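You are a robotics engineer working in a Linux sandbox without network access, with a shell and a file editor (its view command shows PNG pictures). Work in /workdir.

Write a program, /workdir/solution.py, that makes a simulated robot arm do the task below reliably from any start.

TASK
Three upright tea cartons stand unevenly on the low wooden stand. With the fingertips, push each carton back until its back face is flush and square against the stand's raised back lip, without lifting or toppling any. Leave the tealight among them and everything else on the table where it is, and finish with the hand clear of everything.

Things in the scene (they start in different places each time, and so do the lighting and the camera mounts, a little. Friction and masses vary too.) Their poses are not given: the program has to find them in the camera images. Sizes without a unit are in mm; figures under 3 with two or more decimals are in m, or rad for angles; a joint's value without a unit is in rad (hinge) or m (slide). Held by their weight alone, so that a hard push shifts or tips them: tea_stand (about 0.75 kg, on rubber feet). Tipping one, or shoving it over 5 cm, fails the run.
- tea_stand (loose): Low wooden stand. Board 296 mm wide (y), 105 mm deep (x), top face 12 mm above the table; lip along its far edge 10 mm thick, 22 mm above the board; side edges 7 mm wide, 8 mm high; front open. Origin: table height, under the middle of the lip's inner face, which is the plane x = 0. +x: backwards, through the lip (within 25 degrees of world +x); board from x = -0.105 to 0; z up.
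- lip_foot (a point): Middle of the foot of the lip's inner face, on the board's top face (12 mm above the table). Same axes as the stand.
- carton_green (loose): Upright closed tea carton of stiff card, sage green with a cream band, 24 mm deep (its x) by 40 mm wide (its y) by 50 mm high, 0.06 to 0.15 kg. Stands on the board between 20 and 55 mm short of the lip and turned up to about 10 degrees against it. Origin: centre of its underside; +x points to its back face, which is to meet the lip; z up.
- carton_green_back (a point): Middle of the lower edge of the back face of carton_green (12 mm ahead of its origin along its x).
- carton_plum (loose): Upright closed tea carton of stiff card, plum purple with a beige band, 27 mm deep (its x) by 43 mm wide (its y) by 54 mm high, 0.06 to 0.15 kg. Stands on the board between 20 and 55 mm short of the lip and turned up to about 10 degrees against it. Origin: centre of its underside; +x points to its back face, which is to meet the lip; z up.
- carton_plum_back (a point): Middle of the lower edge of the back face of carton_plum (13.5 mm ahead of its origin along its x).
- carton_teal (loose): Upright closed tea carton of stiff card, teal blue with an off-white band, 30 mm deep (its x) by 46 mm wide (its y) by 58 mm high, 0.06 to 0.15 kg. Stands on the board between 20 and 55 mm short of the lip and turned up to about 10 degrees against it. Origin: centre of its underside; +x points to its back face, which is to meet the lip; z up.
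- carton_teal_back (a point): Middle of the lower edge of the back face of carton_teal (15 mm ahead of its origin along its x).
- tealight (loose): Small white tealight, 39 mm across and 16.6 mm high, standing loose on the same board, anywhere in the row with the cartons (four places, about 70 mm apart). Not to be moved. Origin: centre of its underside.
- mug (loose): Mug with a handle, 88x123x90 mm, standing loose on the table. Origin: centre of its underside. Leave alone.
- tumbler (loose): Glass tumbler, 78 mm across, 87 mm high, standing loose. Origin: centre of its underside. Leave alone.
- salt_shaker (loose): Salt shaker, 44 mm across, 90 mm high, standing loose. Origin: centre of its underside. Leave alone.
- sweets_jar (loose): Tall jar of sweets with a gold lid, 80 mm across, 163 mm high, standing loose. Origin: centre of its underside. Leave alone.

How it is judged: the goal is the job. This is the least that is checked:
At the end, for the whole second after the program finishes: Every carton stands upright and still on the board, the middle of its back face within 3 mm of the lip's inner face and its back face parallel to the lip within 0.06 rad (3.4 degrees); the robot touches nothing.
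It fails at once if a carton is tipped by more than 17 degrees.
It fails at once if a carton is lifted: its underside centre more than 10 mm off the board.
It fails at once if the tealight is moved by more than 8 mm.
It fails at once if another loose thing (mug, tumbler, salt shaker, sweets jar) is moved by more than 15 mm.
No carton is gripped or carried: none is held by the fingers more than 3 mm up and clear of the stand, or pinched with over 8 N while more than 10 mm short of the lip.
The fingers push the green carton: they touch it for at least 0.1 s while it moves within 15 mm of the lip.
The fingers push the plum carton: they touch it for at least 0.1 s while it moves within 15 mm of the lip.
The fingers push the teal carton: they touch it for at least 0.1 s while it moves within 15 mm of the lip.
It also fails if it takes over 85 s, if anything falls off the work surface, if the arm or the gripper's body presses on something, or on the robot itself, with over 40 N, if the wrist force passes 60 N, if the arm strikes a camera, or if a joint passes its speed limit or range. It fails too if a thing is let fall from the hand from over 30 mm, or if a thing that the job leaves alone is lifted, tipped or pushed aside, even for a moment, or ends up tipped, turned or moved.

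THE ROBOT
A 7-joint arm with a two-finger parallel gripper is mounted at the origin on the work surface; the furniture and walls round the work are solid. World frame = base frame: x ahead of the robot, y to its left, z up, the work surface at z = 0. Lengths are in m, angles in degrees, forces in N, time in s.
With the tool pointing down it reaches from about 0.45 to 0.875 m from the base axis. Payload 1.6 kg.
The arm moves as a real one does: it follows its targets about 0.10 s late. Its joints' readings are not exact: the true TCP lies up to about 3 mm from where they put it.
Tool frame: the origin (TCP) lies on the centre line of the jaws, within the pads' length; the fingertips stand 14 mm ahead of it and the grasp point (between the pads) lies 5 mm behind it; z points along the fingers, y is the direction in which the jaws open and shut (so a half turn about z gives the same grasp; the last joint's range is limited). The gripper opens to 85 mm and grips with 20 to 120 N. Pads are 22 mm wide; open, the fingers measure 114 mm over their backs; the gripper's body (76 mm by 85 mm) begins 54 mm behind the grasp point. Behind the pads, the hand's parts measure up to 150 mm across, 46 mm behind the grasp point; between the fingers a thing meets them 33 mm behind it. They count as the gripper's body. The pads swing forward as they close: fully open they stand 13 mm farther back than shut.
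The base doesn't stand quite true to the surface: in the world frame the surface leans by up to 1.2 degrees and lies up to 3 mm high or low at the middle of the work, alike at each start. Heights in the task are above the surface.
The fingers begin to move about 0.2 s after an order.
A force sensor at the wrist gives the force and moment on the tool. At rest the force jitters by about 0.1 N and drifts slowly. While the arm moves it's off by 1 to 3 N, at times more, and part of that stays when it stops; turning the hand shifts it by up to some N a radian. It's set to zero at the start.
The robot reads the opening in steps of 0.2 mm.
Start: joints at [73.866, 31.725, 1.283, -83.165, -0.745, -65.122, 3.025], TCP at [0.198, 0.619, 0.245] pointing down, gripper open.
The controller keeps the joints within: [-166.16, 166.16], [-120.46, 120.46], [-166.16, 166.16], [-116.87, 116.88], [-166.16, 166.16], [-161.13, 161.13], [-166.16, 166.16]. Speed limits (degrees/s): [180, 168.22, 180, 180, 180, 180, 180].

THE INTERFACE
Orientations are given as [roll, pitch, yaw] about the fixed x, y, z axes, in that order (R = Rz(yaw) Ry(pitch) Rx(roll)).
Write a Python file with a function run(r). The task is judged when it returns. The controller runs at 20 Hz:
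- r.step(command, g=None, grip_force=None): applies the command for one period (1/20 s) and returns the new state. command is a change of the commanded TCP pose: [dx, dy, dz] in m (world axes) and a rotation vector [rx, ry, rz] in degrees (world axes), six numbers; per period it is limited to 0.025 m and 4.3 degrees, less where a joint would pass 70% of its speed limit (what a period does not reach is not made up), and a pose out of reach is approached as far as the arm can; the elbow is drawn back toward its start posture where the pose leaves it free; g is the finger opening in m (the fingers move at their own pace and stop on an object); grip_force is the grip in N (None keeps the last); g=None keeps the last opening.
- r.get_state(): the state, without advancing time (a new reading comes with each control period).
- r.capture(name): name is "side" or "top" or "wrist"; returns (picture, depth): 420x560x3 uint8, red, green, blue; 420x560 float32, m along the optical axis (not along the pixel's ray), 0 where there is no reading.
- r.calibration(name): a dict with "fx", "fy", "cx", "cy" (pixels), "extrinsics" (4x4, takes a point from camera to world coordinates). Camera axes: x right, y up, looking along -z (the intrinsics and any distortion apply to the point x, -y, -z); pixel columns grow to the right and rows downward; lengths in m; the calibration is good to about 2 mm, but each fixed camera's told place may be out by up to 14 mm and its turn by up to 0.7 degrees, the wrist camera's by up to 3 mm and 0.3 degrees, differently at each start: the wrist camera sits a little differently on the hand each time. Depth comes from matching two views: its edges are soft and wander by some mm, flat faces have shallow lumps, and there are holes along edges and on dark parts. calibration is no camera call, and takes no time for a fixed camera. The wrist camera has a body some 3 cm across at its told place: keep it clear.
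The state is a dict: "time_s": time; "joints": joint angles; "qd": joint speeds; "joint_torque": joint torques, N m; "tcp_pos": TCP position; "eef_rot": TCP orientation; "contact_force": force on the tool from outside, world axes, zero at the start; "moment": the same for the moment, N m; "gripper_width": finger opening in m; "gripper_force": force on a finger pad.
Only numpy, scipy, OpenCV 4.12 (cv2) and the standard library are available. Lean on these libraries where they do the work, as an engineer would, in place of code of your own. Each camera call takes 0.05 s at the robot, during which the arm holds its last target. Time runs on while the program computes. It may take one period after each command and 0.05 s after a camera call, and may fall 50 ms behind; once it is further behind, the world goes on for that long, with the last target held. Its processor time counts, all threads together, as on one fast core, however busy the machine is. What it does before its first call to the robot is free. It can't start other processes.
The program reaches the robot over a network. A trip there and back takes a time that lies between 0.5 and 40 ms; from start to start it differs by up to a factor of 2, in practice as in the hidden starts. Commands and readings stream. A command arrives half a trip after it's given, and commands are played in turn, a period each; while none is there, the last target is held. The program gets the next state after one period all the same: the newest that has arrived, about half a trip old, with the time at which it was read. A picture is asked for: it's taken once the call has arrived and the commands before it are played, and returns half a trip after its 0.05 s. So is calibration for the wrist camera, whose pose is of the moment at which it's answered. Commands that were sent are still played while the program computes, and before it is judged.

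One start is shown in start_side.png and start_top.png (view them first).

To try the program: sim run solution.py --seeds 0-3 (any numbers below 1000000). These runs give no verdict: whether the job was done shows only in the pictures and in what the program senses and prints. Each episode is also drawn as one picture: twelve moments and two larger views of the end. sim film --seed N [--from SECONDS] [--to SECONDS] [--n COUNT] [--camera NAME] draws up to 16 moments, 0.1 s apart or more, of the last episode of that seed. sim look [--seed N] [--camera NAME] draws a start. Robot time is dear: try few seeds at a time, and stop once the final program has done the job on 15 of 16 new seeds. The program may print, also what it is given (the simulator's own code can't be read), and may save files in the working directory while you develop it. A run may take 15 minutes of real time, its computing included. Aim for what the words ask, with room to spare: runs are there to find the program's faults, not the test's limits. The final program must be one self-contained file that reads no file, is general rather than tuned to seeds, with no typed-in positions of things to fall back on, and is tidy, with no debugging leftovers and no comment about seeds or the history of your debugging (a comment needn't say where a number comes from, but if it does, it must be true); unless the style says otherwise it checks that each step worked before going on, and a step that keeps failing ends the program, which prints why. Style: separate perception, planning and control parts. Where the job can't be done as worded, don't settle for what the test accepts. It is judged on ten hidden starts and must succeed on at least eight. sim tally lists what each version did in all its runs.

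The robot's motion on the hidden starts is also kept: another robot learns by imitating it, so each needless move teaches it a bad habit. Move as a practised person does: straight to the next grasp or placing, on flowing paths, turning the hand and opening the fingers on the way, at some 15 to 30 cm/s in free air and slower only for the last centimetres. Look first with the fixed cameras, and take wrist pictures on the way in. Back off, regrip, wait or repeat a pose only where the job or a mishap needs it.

View /workdir/start_side.png

View /workdir/start_top.png

```bash
cd /workdir; ls -la; sim --help; sim run --help; sim look --help; sim film --help; nproc; python3 -c "import sys,numpy,scipy,cv2;print(sys.version,numpy.__version__,scipy.__version__)"; python3 -c "import matplotlib"
```

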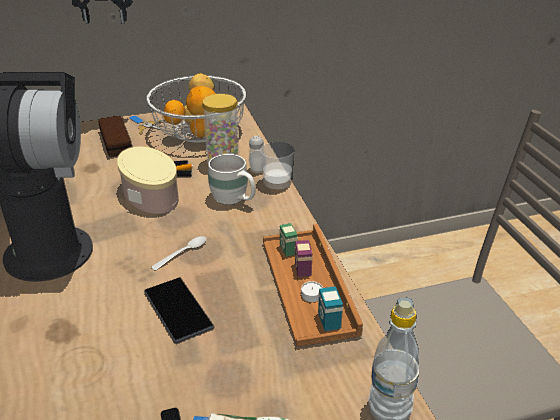

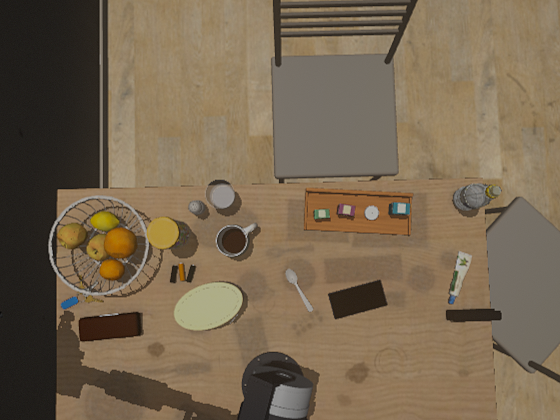

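```text
total 716
drwxr-xr-x  3 agent agent   4096 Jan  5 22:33 .
drwxr-xr-x 23 root  root    4096 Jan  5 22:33 ..
drwxr-xr-x  2 agent agent   4096 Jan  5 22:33 pics
-rw-r--r--  1 agent agent 410597 Jan  1  1970 start_side.png
-rw-r--r--  1 agent agent 306886 Jan  1  1970 start_top.png
usage: sim [-h] {run,look,film,tally} ...

positional arguments:
  {run,look,film,tally}

options:
  -h, --help            show this help message and exit
usage: sim run [-h] [--seeds SEEDS] [--film] program

positional arguments:
  program

options:
  -h, --help     show this help message and exit
  --seeds SEEDS
  --film
usage: sim look [-h] [--seed SEED] [--camera CAMERA]

options:
  -h, --help       show this help message and exit
  --seed SEED
  --camera CAMERA
usage: sim film [-h] [--seed SEED] [--from START] [--to STOP] [--n N]
                [--camera CAMERA]

options:
  -h, --help       show this help message and exit
  --seed SEED
  --from START
  --to STOP
  --n N
  --camera CAMERA
4
3.13.15 (main, Aug  5 2026, 12:25:43) [GCC 15.3.0] 2.3.5 1.16.1
Traceback (most recent call last):
  File "<string>", line 1, in <module>
    import matplotlib
ModuleNotFoundError: No module named 'matplotlib'
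```

```bash
cd /workdir; mkdir -p data; cat > probe.py <<'E'
import numpy as np, pickle, time, os
def run(r):
    d={'state':r.get_state()}
    for n in ('top','side','wrist'):
        d[n]=r.capture(n)+(r.calibration(n),)
    k=len(os.listdir('data'))
    pickle.dump(d,open('data/p_%d.pkl'%(int(d['top'][0].sum())%100000),'wb'))
    np.set_printoptions(precision=4,suppress=True)
    print(int(d['top'][0].sum())%100000)
    print(d['state'])
    for n in ('top','side','wrist'): print(n,d[n][2])
E
time sim run probe.py --seeds 0-5; ls data pics
```

```text
seed 0: ran (1.49 s)
  peaks (forces smoothed over 0.04 s; joint_speed as a share of its limit): {'wrist_N': 0.02, 'joint_speed': 0.0}
  printed:
    66332
    {'time_s': 0.0, 'joints': array([ 73.8651,  31.7638,   1.2874, -83.2234,  -0.7405, -65.1208,
             3.0255]), 'qd': array([-0.0814, -0.0405, -0.0847, -0.0193,  0.0421,  0.1039, -0.0054]), 'joint_torque': array([  0.1598, -41.5578,  -1.632 ,  12.5635,  -0.5242,  -0.034 ,
             0.022 ]), 'tcp_pos': array([0.198 , 0.6186, 0.2444]), 'eef_rot': array([-179.9989,    0.0998,   72.2571]), 'contact_force': array([0., 0., 0.]), 'moment': array([-0.0037, -0.0024, -0.0056]), 'gripper_force': 0.0, 'gripper_width': 0.085412}
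    top {'fx': 492.2418844248538, 'fy': 492.2418844248538, 'cx': 287.2292855955792, 'cy': 208.02961864426567, 'extrinsics': array([[-0.003 ,  0.9982, -0.0597,  0.4017],
           [-0.9999, -0.0036, -0.0104, -0.0492],
           [-0.0106,  0.0597,  0.9982,  1.3594],
           [ 0.    ,  0.    ,  0.    ,  1.    ]])}
    side {'fx': 637.7452025912102, 'fy': 637.7452025912102, 'cx': 285.3335845621658, 'cy': 215.3473291000782, 'extrinsics': array([[ 0.9515,  0.1845, -0.2461,  0.133 ],
           [-0.3066,  0.5046, -0.8071, -1.1171],
           [-0.0248,  0.8434,  0.5367,  0.7439],
           [ 0.    ,  0.    ,  0.    ,  1.    ]])}
    wrist {'fx': 329.1120138963648, 'fy': 329.1120138963648, 'cx': 274.8221490536634, 'cy': 208.95947337042716, 'extrinsics': array([[ 0.9522,  0.2921,  0.0892,  0.2244],
           [-0.3054,  0.911 ,  0.2771,  0.6865],
           [-0.0003, -0.2911,  0.9567,  0.3728],
           [ 0.    ,  0.    ,  0.    ,  1.    ]])}
seed 1: ran (1.51 s)
  peaks (forces smoothed over 0.04 s; joint_speed as a share of its limit): {'wrist_N': 0.02, 'joint_speed': 0.0}
  printed:
    19883
    {'time_s': 0.0, 'joints': array([ 73.8652,  31.7639,   1.2871, -83.2236,  -0.7405, -65.1203,
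             3.0251]), 'qd': array([-0.0694, -0.01  ,  0.0718,  0.0516,  0.0524,  0.0416,  0.0181]), 'joint_torque': array([  0.163 , -41.534 ,  -1.6206,  12.5919,  -0.503 ,  -0.0249,
             0.0216]), 'tcp_pos': array([0.198 , 0.6186, 0.2444]), 'eef_rot': array([-179.9989,    0.0997,   72.2574]), 'contact_force': array([0., 0., 0.]), 'moment': array([ 0.0055, -0.0127,  0.0038]), 'gripper_force': 0.0, 'gripper_width': 0.085412}
    top {'fx': 492.2418844248538, 'fy': 492.2418844248538, 'cx': 287.2292855955792, 'cy': 208.02961864426567, 'extrinsics': array([[-0.019 ,  0.9992, -0.0359,  0.3917],
           [-0.9998, -0.0194, -0.0101, -0.0567],
           [-0.0108,  0.0357,  0.9993,  1.3485],
           [ 0.    ,  0.    ,  0.    ,  1.    ]])}
    side {'fx': 637.7452025912102, 'fy': 637.7452025912102, 'cx': 285.3335845621658, 'cy': 215.3473291000782, 'extrinsics': array([[ 0.9559,  0.1742, -0.2364,  0.1507],
           [-0.2935,  0.5398, -0.789 , -1.1133],
           [-0.0098,  0.8235,  0.5672,  0.7682],
           [ 0.    ,  0.    ,  0.    ,  1.    ]])}
    wrist {'fx': 329.1120138963648, 'fy': 329.1120138963648, 'cx': 274.8221490536634, 'cy': 208.95947337042716, 'extrinsics': array([[ 0.9522,  0.2921,  0.0892,  0.2244],
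           [-0.3054,  0.911 ,  0.2771,  0.6865],
           [-0.0003, -0.2911,  0.9567,  0.3728],
           [ 0.    ,  0.    ,  0.    ,  1.    ]])}
seed 2: ran (1.48 s)
  peaks (forces smoothed over 0.04 s; joint_speed as a share of its limit): {'wrist_N': 0.02, 'joint_speed': 0.0}
  printed:
    85163
    {'time_s': 0.0, 'joints': array([ 73.8655,  31.7639,   1.2872, -83.2234,  -0.7407, -65.1202,
             3.0253]), 'qd': array([ 0.0518,  0.0227,  0.0324, -0.0792,  0.0422, -0.0002, -0.0073]), 'joint_torque': array([  0.1593, -41.5559,  -1.6562,  12.5633,  -0.5177,  -0.0324,
            -0.0038]), 'tcp_pos': array([0.198 , 0.6186, 0.2444]), 'eef_rot': array([-179.999 ,    0.0994,   72.2577]), 'contact_force': array([0., 0., 0.]), 'moment': array([ 0.0014,  0.0073, -0.004 ]), 'gripper_force': 0.0, 'gripper_width': 0.085412}
    top {'fx': 492.2418844248538, 'fy': 492.2418844248538, 'cx': 287.2292855955792, 'cy': 208.02961864426567, 'extrinsics': array([[-0.0306,  0.9976, -0.0614,  0.3847],
           [-0.9994, -0.0317, -0.0163, -0.0685],
           [-0.0182,  0.0608,  0.998 ,  1.3861],
           [ 0.    ,  0.    ,  0.    ,  1.    ]])}
    side {'fx': 637.7452025912102, 'fy': 637.7452025912102, 'cx': 285.3335845621658, 'cy': 215.3473291000782, 'extrinsics': array([[ 0.9558,  0.1632, -0.2445,  0.158 ],
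           [-0.2939,  0.5023, -0.8132, -1.1133],
           [-0.0099,  0.8491,  0.5281,  0.7647],
           [ 0.    ,  0.    ,  0.    ,  1.    ]])}
    wrist {'fx': 329.1120138963648, 'fy': 329.1120138963648, 'cx': 274.8221490536634, 'cy': 208.95947337042716, 'extrinsics': array([[ 0.9522,  0.2921,  0.0892,  0.2244],
           [-0.3054,  0.911 ,  0.2771,  0.6865],
           [-0.0003, -0.2911,  0.9567,  0.3728],
           [ 0.    ,  0.    ,  0.    ,  1.    ]])}
seed 3: ran (1.5 s)
  peaks (forces smoothed over 0.04 s; joint_speed as a share of its limit): {'wrist_N': 0.02, 'joint_speed': 0.0}
  printed:
    12338
    {'time_s': 0.0, 'joints': array([ 73.8653,  31.7639,   1.2871, -83.2235,  -0.7402, -65.1204,
             3.0253]), 'qd': array([ 0.009 ,  0.0389, -0.033 , -0.0601,  0.0025, -0.0706, -0.018 ]), 'joint_torque': array([  0.1835, -41.5457,  -1.6437,  12.5415,  -0.5183,  -0.0186,
             0.0266]), 'tcp_pos': array([0.198 , 0.6186, 0.2444]), 'eef_rot': array([-179.9987,    0.0996,   72.2571]), 'contact_force': array([0., 0., 0.]), 'moment': array([-0.0037, -0.0051, -0.0079]), 'gripper_force': 0.0, 'gripper_width': 0.085412}
    top {'fx': 492.2418844248538, 'fy': 492.2418844248538, 'cx': 287.2292855955792, 'cy': 208.02961864426567, 'extrinsics': array([[-0.0122,  0.999 , -0.0435,  0.3991],
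           [-0.9999, -0.0126, -0.0094, -0.0683],
           [-0.01  ,  0.0434,  0.999 ,  1.3794],
           [ 0.    ,  0.    ,  0.    ,  1.    ]])}
    side {'fx': 637.7452025912102, 'fy': 637.7452025912102, 'cx': 285.3335845621658, 'cy': 215.3473291000782, 'extrinsics': array([[ 0.9569,  0.1344, -0.2573,  0.1323],
           [-0.2887,  0.5339, -0.7948, -1.1122],
           [ 0.0305,  0.8348,  0.5497,  0.7627],
           [ 0.    ,  0.    ,  0.    ,  1.    ]])}
    wrist {'fx': 329.1120138963648, 'fy': 329.1120138963648, 'cx': 274.8221490536634, 'cy': 208.95947337042716, 'extrinsics': array([[ 0.9522,  0.2921,  0.0892,  0.2244],
           [-0.3054,  0.911 ,  0.2771,  0.6865],
           [-0.0003, -0.2911,  0.9567,  0.3728],
           [ 0.    ,  0.    ,  0.    ,  1.    ]])}
seed 4: ran (1.51 s)
  peaks (forces smoothed over 0.04 s; joint_speed as a share of its limit): {'wrist_N': 0.02, 'joint_speed': 0.0}
  printed:
    13183
    {'time_s': 0.0, 'joints': array([ 73.8653,  31.7639,   1.2872, -83.2233,  -0.7404, -65.1204,
             3.0249]), 'qd': array([-0.0231, -0.0429, -0.0545,  0.    ,  0.0339, -0.0371, -0.0182]), 'joint_torque': array([  0.1679, -41.5752,  -1.6524,  12.5676,  -0.5291,  -0.001 ,
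            -0.0096]), 'tcp_pos': array([0.198 , 0.6186, 0.2444]), 'eef_rot': array([-179.9989,    0.0995,   72.2577]), 'contact_force': array([0., 0., 0.]), 'moment': array([ 0.0146, -0.0105,  0.0157]), 'gripper_force': 0.0, 'gripper_width': 0.085412}
    top {'fx': 492.2418844248538, 'fy': 492.2418844248538, 'cx': 287.2292855955792, 'cy': 208.02961864426567, 'extrinsics': array([[-0.0382,  0.9973, -0.062 ,  0.3955],
           [-0.9993, -0.0385, -0.0038, -0.0596],
           [-0.0062,  0.0618,  0.9981,  1.3416],
           [ 0.    ,  0.    ,  0.    ,  1.    ]])}
    side {'fx': 637.7452025912102, 'fy': 637.7452025912102, 'cx': 285.3335845621658, 'cy': 215.3473291000782, 'extrinsics': array([[ 0.9562,  0.1477, -0.2527,  0.1393],
           [-0.2923,  0.5258, -0.7988, -1.1147],
           [ 0.0149,  0.8377,  0.5459,  0.7689],
           [ 0.    ,  0.    ,  0.    ,  1.    ]])}
    wrist {'fx': 329.1120138963648, 'fy': 329.1120138963648, 'cx': 274.8221490536634, 'cy': 208.95947337042716, 'extrinsics': array([[ 0.9522,  0.2921,  0.0892,  0.2244],
           [-0.3054,  0.911 ,  0.2771,  0.6865],
           [-0.0003, -0.2911,  0.9567,  0.3728],
           [ 0.    ,  0.    ,  0.    ,  1.    ]])}
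seed 5: ran (1.49 s)
  peaks (forces smoothed over 0.04 s; joint_speed as a share of its limit): {'wrist_N': 0.02, 'joint_speed': 0.0}
  printed:
    76120
    {'time_s': 0.0, 'joints': array([ 73.8653,  31.7637,   1.2871, -83.2237,  -0.7404, -65.1206,
             3.0249]), 'qd': array([-0.0396, -0.0792,  0.0082, -0.0206,  0.0386, -0.1242, -0.0657]), 'joint_torque': array([  0.1778, -41.581 ,  -1.6306,  12.5305,  -0.5334,  -0.0383,
             0.0317]), 'tcp_pos': array([0.198 , 0.6186, 0.2444]), 'eef_rot': array([-179.9989,    0.1   ,   72.2577]), 'contact_force': array([0., 0., 0.]), 'moment': array([-0.0012,  0.0033,  0.0053]), 'gripper_force': 0.0, 'gripper_width': 0.085412}
    top {'fx': 492.2418844248538, 'fy': 492.2418844248538, 'cx': 287.2292855955792, 'cy': 208.02961864426567, 'extrinsics': array([[-0.0252,  0.9972, -0.0698,  0.3723],
           [-0.9996, -0.0258, -0.0072, -0.0612],
           [-0.009 ,  0.0696,  0.9975,  1.3738],
           [ 0.    ,  0.    ,  0.    ,  1.    ]])}
    side {'fx': 637.7452025912102, 'fy': 637.7452025912102, 'cx': 285.3335845621658, 'cy': 215.3473291000782, 'extrinsics': array([[ 0.9625,  0.1565, -0.2216,  0.1573],
           [-0.2709,  0.5092, -0.8169, -1.1241],
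           [-0.015 ,  0.8463,  0.5325,  0.7584],
           [ 0.    ,  0.    ,  0.    ,  1.    ]])}
    wrist {'fx': 329.1120138963648, 'fy': 329.1120138963648, 'cx': 274.8221490536634, 'cy': 208.95947337042716, 'extrinsics': array([[ 0.9522,  0.2921,  0.0892,  0.2244],
           [-0.3054,  0.911 ,  0.2771,  0.6865],
           [-0.0003, -0.2911,  0.9567,  0.3728],
           [ 0.    ,  0.    ,  0.    ,  1.    ]])}
6 run
data:
p_12338.pkl
p_13183.pkl
p_19883.pkl
p_66332.pkl
p_76120.pkl
p_85163.pkl

pics:

real	0m9.770s
user	0m0.018s
sys	0m0.007s
```

```bash
cd /workdir; cd data; i=0; for k in 66332 19883 85163 12338 13183 76120; do mv p_$k.pkl s$i.pkl; i=$((i+1)); done; cd ..
cat > v1.py <<'E'
import numpy as np,pickle,cv2
rows=[];crops=[]
for i in range(6):
    d=pickle.load(open(f'data/s{i}.pkl','rb'))
    rows.append(np.hstack([d['top'][0][140:],d['side'][0][100:380]]))
cv2.imwrite('a.png',np.vstack([np.hstack(rows[i:i+1]) for i in range(6)])[:,:,::-1])
d=pickle.load(open(f'data/s0.pkl','rb'))
o=[]
for n in ('top','side','wrist'):
    im,dep,c=d[n]
    v,u=np.mgrid[:420,:560]
    P=np.stack([(u-c['cx'])/c['fx']*dep,-(v-c['cy'])/c['fy']*dep,-dep],-1)@c['extrinsics'][:3,:3].T+c['extrinsics'][:3,3]
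    h=cv2.applyColorMap(np.clip((P[...,2]+.02)/.1*255,0,255).astype(np.uint8),cv2.COLORMAP_TURBO);h[dep==0]=0
    o.append(np.vstack([im[:,:,::-1],h]))
cv2.imwrite('b.png',np.hstack(o))
E
python3 v1.py
```

View /workdir/a.png

View /workdir/b.png

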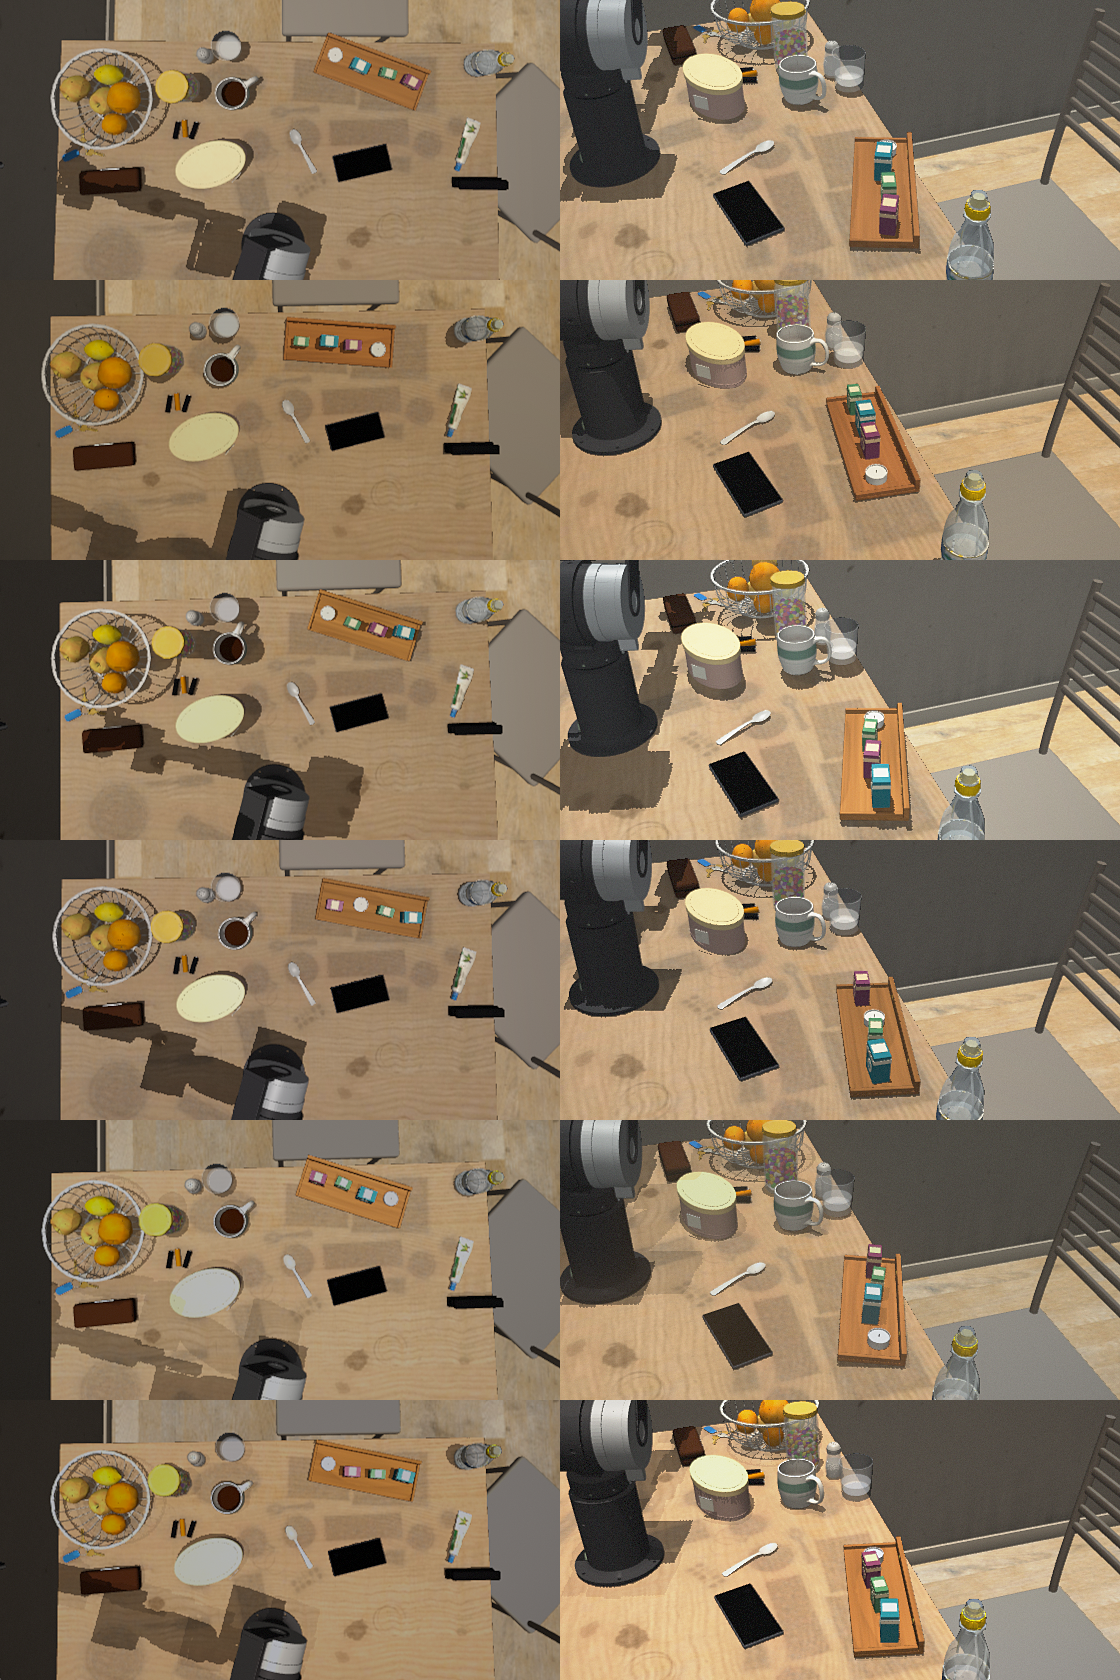

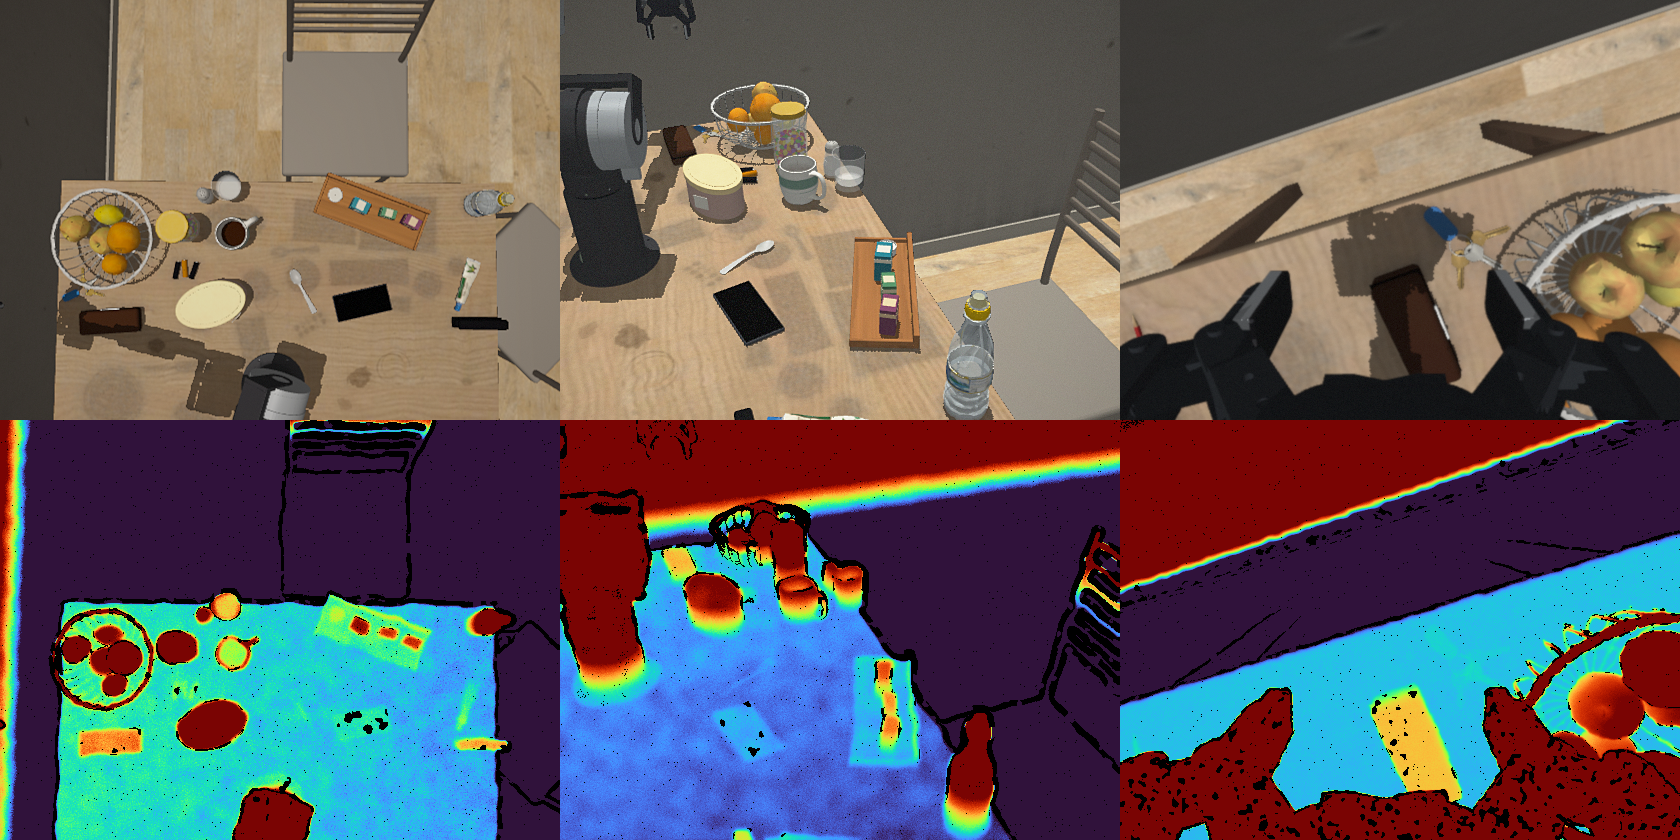

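```bash
cd /workdir; cat > u.py <<'E'
import numpy as np,pickle,cv2
from scipy.spatial.transform import Rotation as Ro
np.set_printoptions(precision=4,suppress=True,linewidth=160)
def cloud(dep,c):
    v,u=np.mgrid[:420,:560]
    return np.stack([(u-c['cx'])/c['fx']*dep,-(v-c['cy'])/c['fy']*dep,-dep],-1)@c['extrinsics'][:3,:3].T+c['extrinsics'][:3,3]
def load(n): return pickle.load(open(f'data/{n}.pkl','rb'))
def cm(z,lo,hi): return cv2.applyColorMap(np.clip((z-lo)/(hi-lo)*255,0,255).astype(np.uint8),cv2.COLORMAP_TURBO)
E
cat > v2.py <<'E'
from u import *
ims=[np.full((700,700,3),255,np.uint8) for _ in range(2)]
for im in ims:
    for k in range(0,700,50): im[k]=220; im[:,k]=220
    im[100]=0;im[:,350]=0
for i in range(6):
    d=load(f's{i}');s=d['state']
    R=Ro.from_euler('xyz',s['eef_rot'],degrees=True).as_matrix()
    im,dep,c=d['wrist']
    P=(cloud(dep,c)[dep>0]-s['tcp_pos'])@R
    P=P[P[:,2]<0.02]
    for k in (0,1):
        u=(P[:,k]*5000+350).astype(int);v=(100-P[:,2]*5000).astype(int);m=(u>=0)&(u<700)&(v>=0)&(v<700)
        ims[k][v[m],u[m]]=(200,0,0)
    if i==0: print(R.T@(c['extrinsics'][:3,3]-s['tcp_pos']),R.T@c['extrinsics'][:3,:3])
    im,dep,c=d['top'];P=cloud(dep,c)
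    m=(P[...,2]>0.045)&(P[...,2]<.1)&(P[...,1]<0)&(P[...,1]>-.48)&(P[...,0]>.3)&(dep>0)
    n,l=cv2.connectedComponents(m.astype(np.uint8))
    print([ (P[l==j].mean(0).round(3),round(float(np.hypot(*P[l==j].mean(0)[:2])),3)) for j in range(1,n) if (l==j).sum()>20])
cv2.imwrite('a.png',np.hstack(ims))
im=load('s0')['wrist'][0]
cv2.imwrite('b.png',cv2.resize((255*(im[:,:,::-1]/255.)**.5).astype(np.uint8),None,fx=2,fy=2))
E
python3 v2.py; sim look --seed 0 --camera foo
```

View /workdir/a.png

View /workdir/b.png

```text
[ 0.0725  0.0045 -0.1285] [[-0.0007  0.9572  0.2894]
 [ 1.      0.0006  0.0005]
 [ 0.0003  0.2894 -0.9572]]
[(array([ 1.04 , -0.059,  0.062]), 1.041), (array([ 1.041, -0.324,  0.059]), 1.09), (array([ 0.484, -0.225,  0.071]), 0.534), (array([ 0.467, -0.301,  0.062]), 0.555), (array([ 0.442, -0.363,  0.062]), 0.572)]
[(array([ 0.455, -0.153,  0.06 ]), 0.48), (array([ 0.459, -0.08 ,  0.054]), 0.466), (array([ 0.442, -0.214,  0.053]), 0.491)]
[(array([ 0.475, -0.223,  0.059]), 0.525), (array([ 0.455, -0.29 ,  0.064]), 0.54), (array([ 0.445, -0.358,  0.064]), 0.571)]
[(array([ 0.463, -0.181,  0.068]), 0.498), (array([ 0.443, -0.318,  0.065]), 0.546), (array([ 0.427, -0.385,  0.071]), 0.575)]
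[(array([ 1.024, -0.051,  0.056]), 1.025), (array([ 1.024, -0.251,  0.053]), 1.054), (array([ 1.021, -0.389,  0.052]), 1.093), (array([ 0.498, -0.138,  0.054]), 0.517), (array([ 0.484, -0.203,  0.051]), 0.525), (array([ 0.45 , -0.263,  0.057]), 0.521)]
[(array([ 1.036, -0.145,  0.055]), 1.046), (array([ 1.031, -0.381,  0.053]), 1.099), (array([ 0.452, -0.225,  0.056]), 0.505), (array([ 0.438, -0.363,  0.056]), 0.569), (array([ 0.441, -0.297,  0.049]), 0.532)]
refused: cameras: side, top, wrist
```

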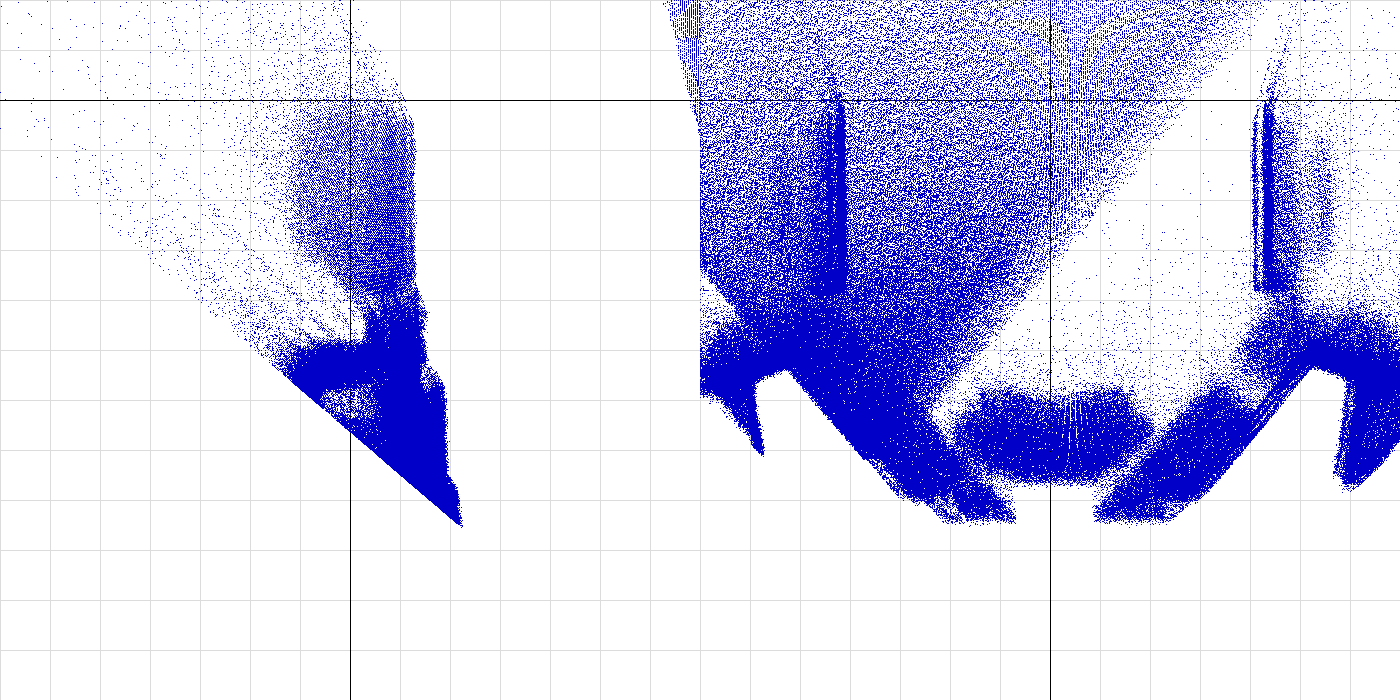

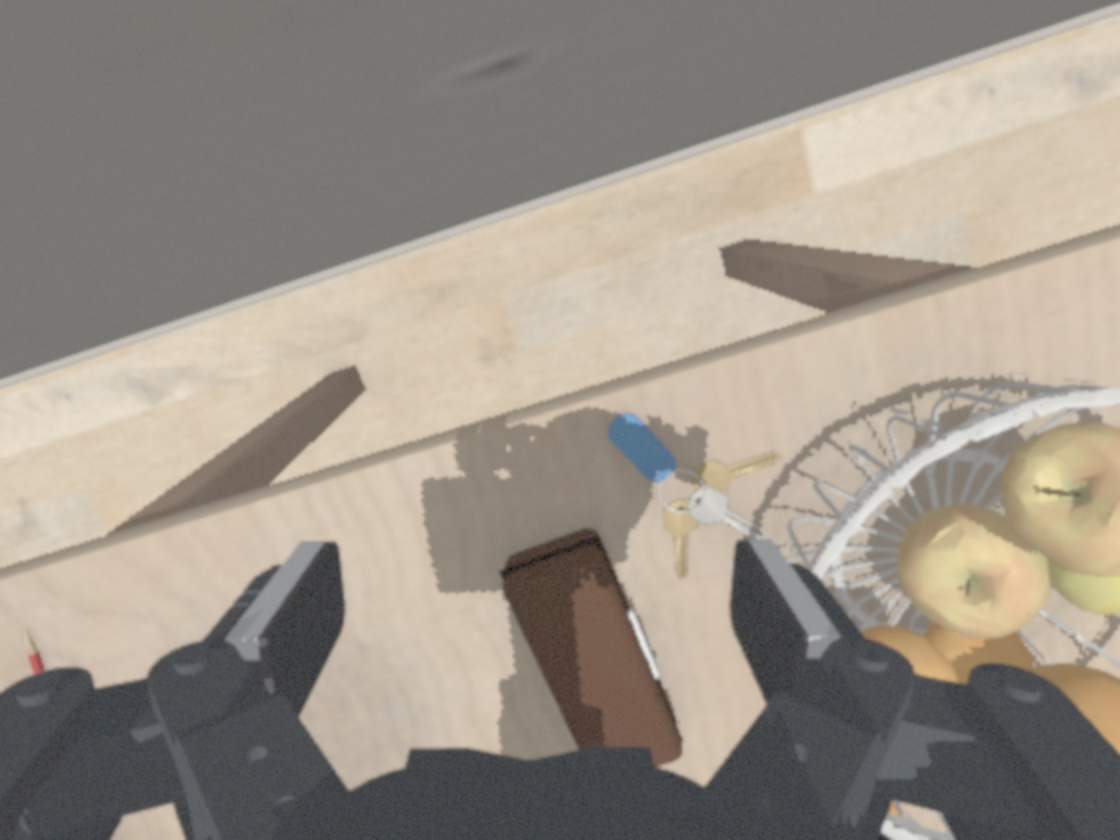

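```bash
cd /workdir; cat > probe2.py <<'E'
import numpy as np, pickle
from scipy.spatial.transform import Rotation as Ro
def run(r):
    s=r.get_state(); log=[]; shots=[]
    cur=[np.array(s['tcp_pos']),Ro.from_euler('xyz',s['eef_rot'],degrees=True)]
    def ori(yaw,t,roll=0): return Ro.from_euler('z',yaw,degrees=True)*Ro.from_euler('y',-t,degrees=True)*Ro.from_euler('x',180+roll,degrees=True)
    def go(p,R,T,g=None):
        p0,R0=cur; n=int(T*20); w=(R*R0.inv()).as_rotvec()
        a0,a1=np.arctan2(p0[1],p0[0]),np.arctan2(p[1],p[0]);r0,r1=np.hypot(*p0[:2]),np.hypot(*p[:2])
        for i in range(1,n+1):
            u=i/n;u=u*u*(3-2*u);a=a0+(a1-a0)*u;rr=r0+(r1-r0)*u
            q=np.array([rr*np.cos(a),rr*np.sin(a),p0[2]+(p[2]-p0[2])*u]);Q=Ro.from_rotvec(w*u)*R0
            s=r.step(np.r_[q-cur[0],(Q*cur[1].inv()).as_rotvec(degrees=True)],g);cur[:]=q,Q
            log.append((s,q,Q.as_matrix()))
        for i in range(6): log.append((r.step(np.zeros(6)),q,Q.as_matrix()))
        s=log[-1][0];print(np.round(p,3),s['tcp_pos'].round(4),s['eef_rot'].round(1),s['joints'].round(1),s['contact_force'].round(1))
    def shot():
        d={'state':r.get_state()}
        for n in ('wrist','side','top'): d[n]=r.capture(n)+(r.calibration(n),)
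        shots.append(d)
    go([.52,-.05,.245],ori(-10,0),3.5,.02);shot()
    go([.46,-.2,.16],ori(-21,0),1.5);shot()
    go([.44,-.26,.12],ori(-21,10),1);shot()
    go([.44,-.21,.10],ori(-21,10),1);shot()
    go([.42,-.08,.12],ori(-5,0),1.5)
    go([.42,-.06,.04],ori(-5,0),1);shot()
    go([.42,-.06,.04],ori(-5,10),1);shot()
    go([.48,-.06,.15],ori(-5,0),1)
    go([.6,-.1,.3],ori(30,20,25),1.5)
    go([.65,-.1,.3],ori(-40,-15,-25),2)
    pickle.dump((log,shots),open('data/k0.pkl','wb'))
E
sim run probe2.py --seeds 0; ls pics
```

```text
seed 0: ran (20.49 s)
  peaks (forces smoothed over 0.04 s; joint_speed as a share of its limit): {'wrist_N': 0.93, 'joint_speed': 0.68}
  printed:
    [ 0.52  -0.05   0.245] [ 0.5203 -0.0491  0.2458] [-1.8e+02 -1.0e-01 -1.0e+01] [ 10.5  23.1 -17.1 -99.6   7.8 -58.3   0.6] [ 5.5 -6.8 -0.3]
    [ 0.46 -0.2   0.16] [ 0.4601 -0.1998  0.1609] [ 1.8e+02 -1.0e-01 -2.1e+01] [  -7.7   27.6  -16.8 -107.5   10.6  -46.3   -9. ] [ 5.5 -8.5  0.3]
    [ 0.44 -0.26  0.12] [ 0.4403 -0.2598  0.1211] [180.  -10.1 -21. ] [ -16.7   28.   -15.  -114.9   17.6  -29.   -23.2] [ 5.2 -7.8  1.1]
    [ 0.44 -0.21  0.1 ] [ 0.4403 -0.2091  0.1006] [-180.   -10.1  -21. ] [  -4.1   31.5  -24.4 -116.5   29.6  -27.1  -28.8] [ 5.6 -8.2  1. ]
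    [ 0.42 -0.08  0.12] [ 0.4202 -0.0797  0.1208] [ 1.8e+02 -1.0e-01 -5.0e+00] [  16.4   30.4  -30.6 -116.5   24.1  -39.1  -24.8] [ 5.5 -6.7  0.1]
    [ 0.42 -0.06  0.04] [ 0.42   -0.0596  0.0407] [ 1.8e+02 -1.0e-01 -5.0e+00] [  21.4   43.8  -36.8 -116.7   46.3  -34.9  -42.6] [ 5.7 -6.5  0. ]
    [ 0.42 -0.06  0.04] [ 0.4304 -0.0618  0.0431] [-179.4   -8.7   -5.7] [  35.8   79.7  -80.5 -116.8   93.7  -75.3  -76. ] [ 5.5 -6.4  1.1]
    [ 0.48 -0.06  0.15] [ 0.4875 -0.0653  0.1509] [-180.     1.7   -6. ] [ 34.   65.9 -78.  -98.4  65.7 -76.7 -52.6] [ 5.3 -6.2 -0.1]
    [ 0.6 -0.1  0.3] [ 0.6077 -0.104   0.3002] [-154.9  -18.1   30. ] [ -6.6  37.7 -25.6 -73.9  42.6 -88.1 -71.3] [ 4.2 -2.6  2.6]
    [ 0.65 -0.1   0.3 ] [ 0.6585 -0.1034  0.3008] [154.8  16.1 -41.4] [   4.9   53.7  -20.3  -46.1    2.3 -108.5   26.7] [  3.4 -10.6  -1.8]
seed 0 drawn, picture: /workdir/pics/film_7_0.png
1 run
film_7_0.png
```

View /workdir/pics/film_7_0.png

```bash
cd /workdir; cat > v3.py <<'E'
from u import *
log,shots=load('k0')
o=[]
for d in shots[:4]:
    im,dep,c=d['wrist'];P=cloud(dep,c);h=cm(P[...,2],-.01,.08);h[dep==0]=0
    o.append(np.hstack([im[:,:,::-1],h,d['side'][0][:,:,::-1]]))
cv2.imwrite('a.png',np.vstack(o))
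from scipy.optimize import least_squares
Q=np.radians([l[0]['joints'] for l in log])[::2];X=np.array([l[0]['tcp_pos'] for l in log])[::2];RR=Ro.from_euler('xyz',[l[0]['eef_rot'] for l in log][::2],degrees=True)
import itertools
def chain(sg):
    R=Ro.identity(len(Q));Rs=[R]
    for j,a in enumerate('zyzyzyz'):
        R=R*Ro.from_euler(a,sg[j]*Q[:,j]);Rs.append(R)
    return Rs
best=[]
for sg in itertools.product((1,-1),repeat=7):
    T=chain(sg)[-1].inv()*RR;best.append(((T*T.mean().inv()).magnitude().max(),sg,T.mean().as_euler('xyz',degrees=True)))
best.sort(key=lambda b:b[0]);print(best[:5])
Rs=chain(best[0][1])
A=np.concatenate([R.as_matrix() for R in Rs],2).reshape(-1,24)
x=np.linalg.lstsq(A,X.ravel(),rcond=1e-6)[0];print(x.reshape(8,3),np.abs(A@x-X.ravel()).max())
E
python3 v3.py
```

View /workdir/a.png

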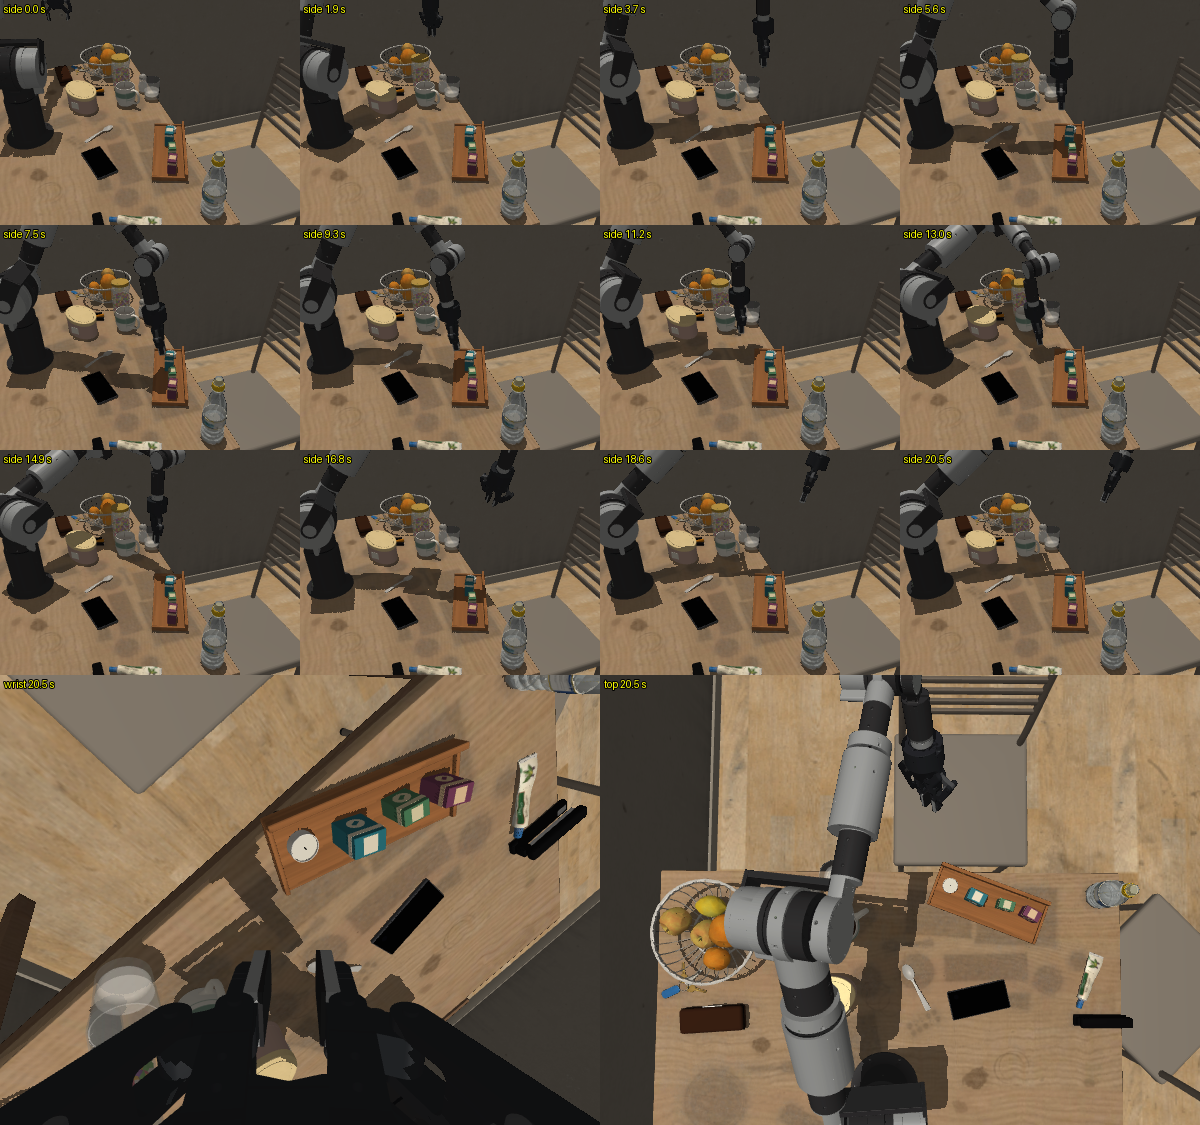

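```text
[(np.float64(9.31830290006676e-16), (1, 1, 1, -1, 1, -1, 1), array([  0.    ,   0.    , 179.9899])), (np.float64(1.0325453002402953), (1, 1, 1, 1, -1, 1, 1), array([ -15.5908,   45.6743, -174.442 ])), (np.float64(1.133022126428617), (1, -1, 1, 1, 1, 1, 1), array([   3.0111,    5.1259, -179.8753])), (np.float64(1.5563891850729454), (1, -1, 1, 1, -1, -1, -1), array([ 97.7483,  77.7702, -74.3483])), (np.float64(1.558359807782038), (1, 1, 1, -1, 1, 1, -1), array([145.0806, -53.7823,  18.1356]))]
[[-0.     -0.      0.1405]
 [ 0.      0.0413  0.1405]
 [-0.      0.0413  0.2558]
 [ 0.     -0.0322  0.2558]
 [ 0.     -0.0322  0.2086]
 [ 0.     -0.0229  0.2086]
 [ 0.     -0.0229  0.1473]
 [ 0.     -0.      0.1473]] 8.881784197001252e-16
```

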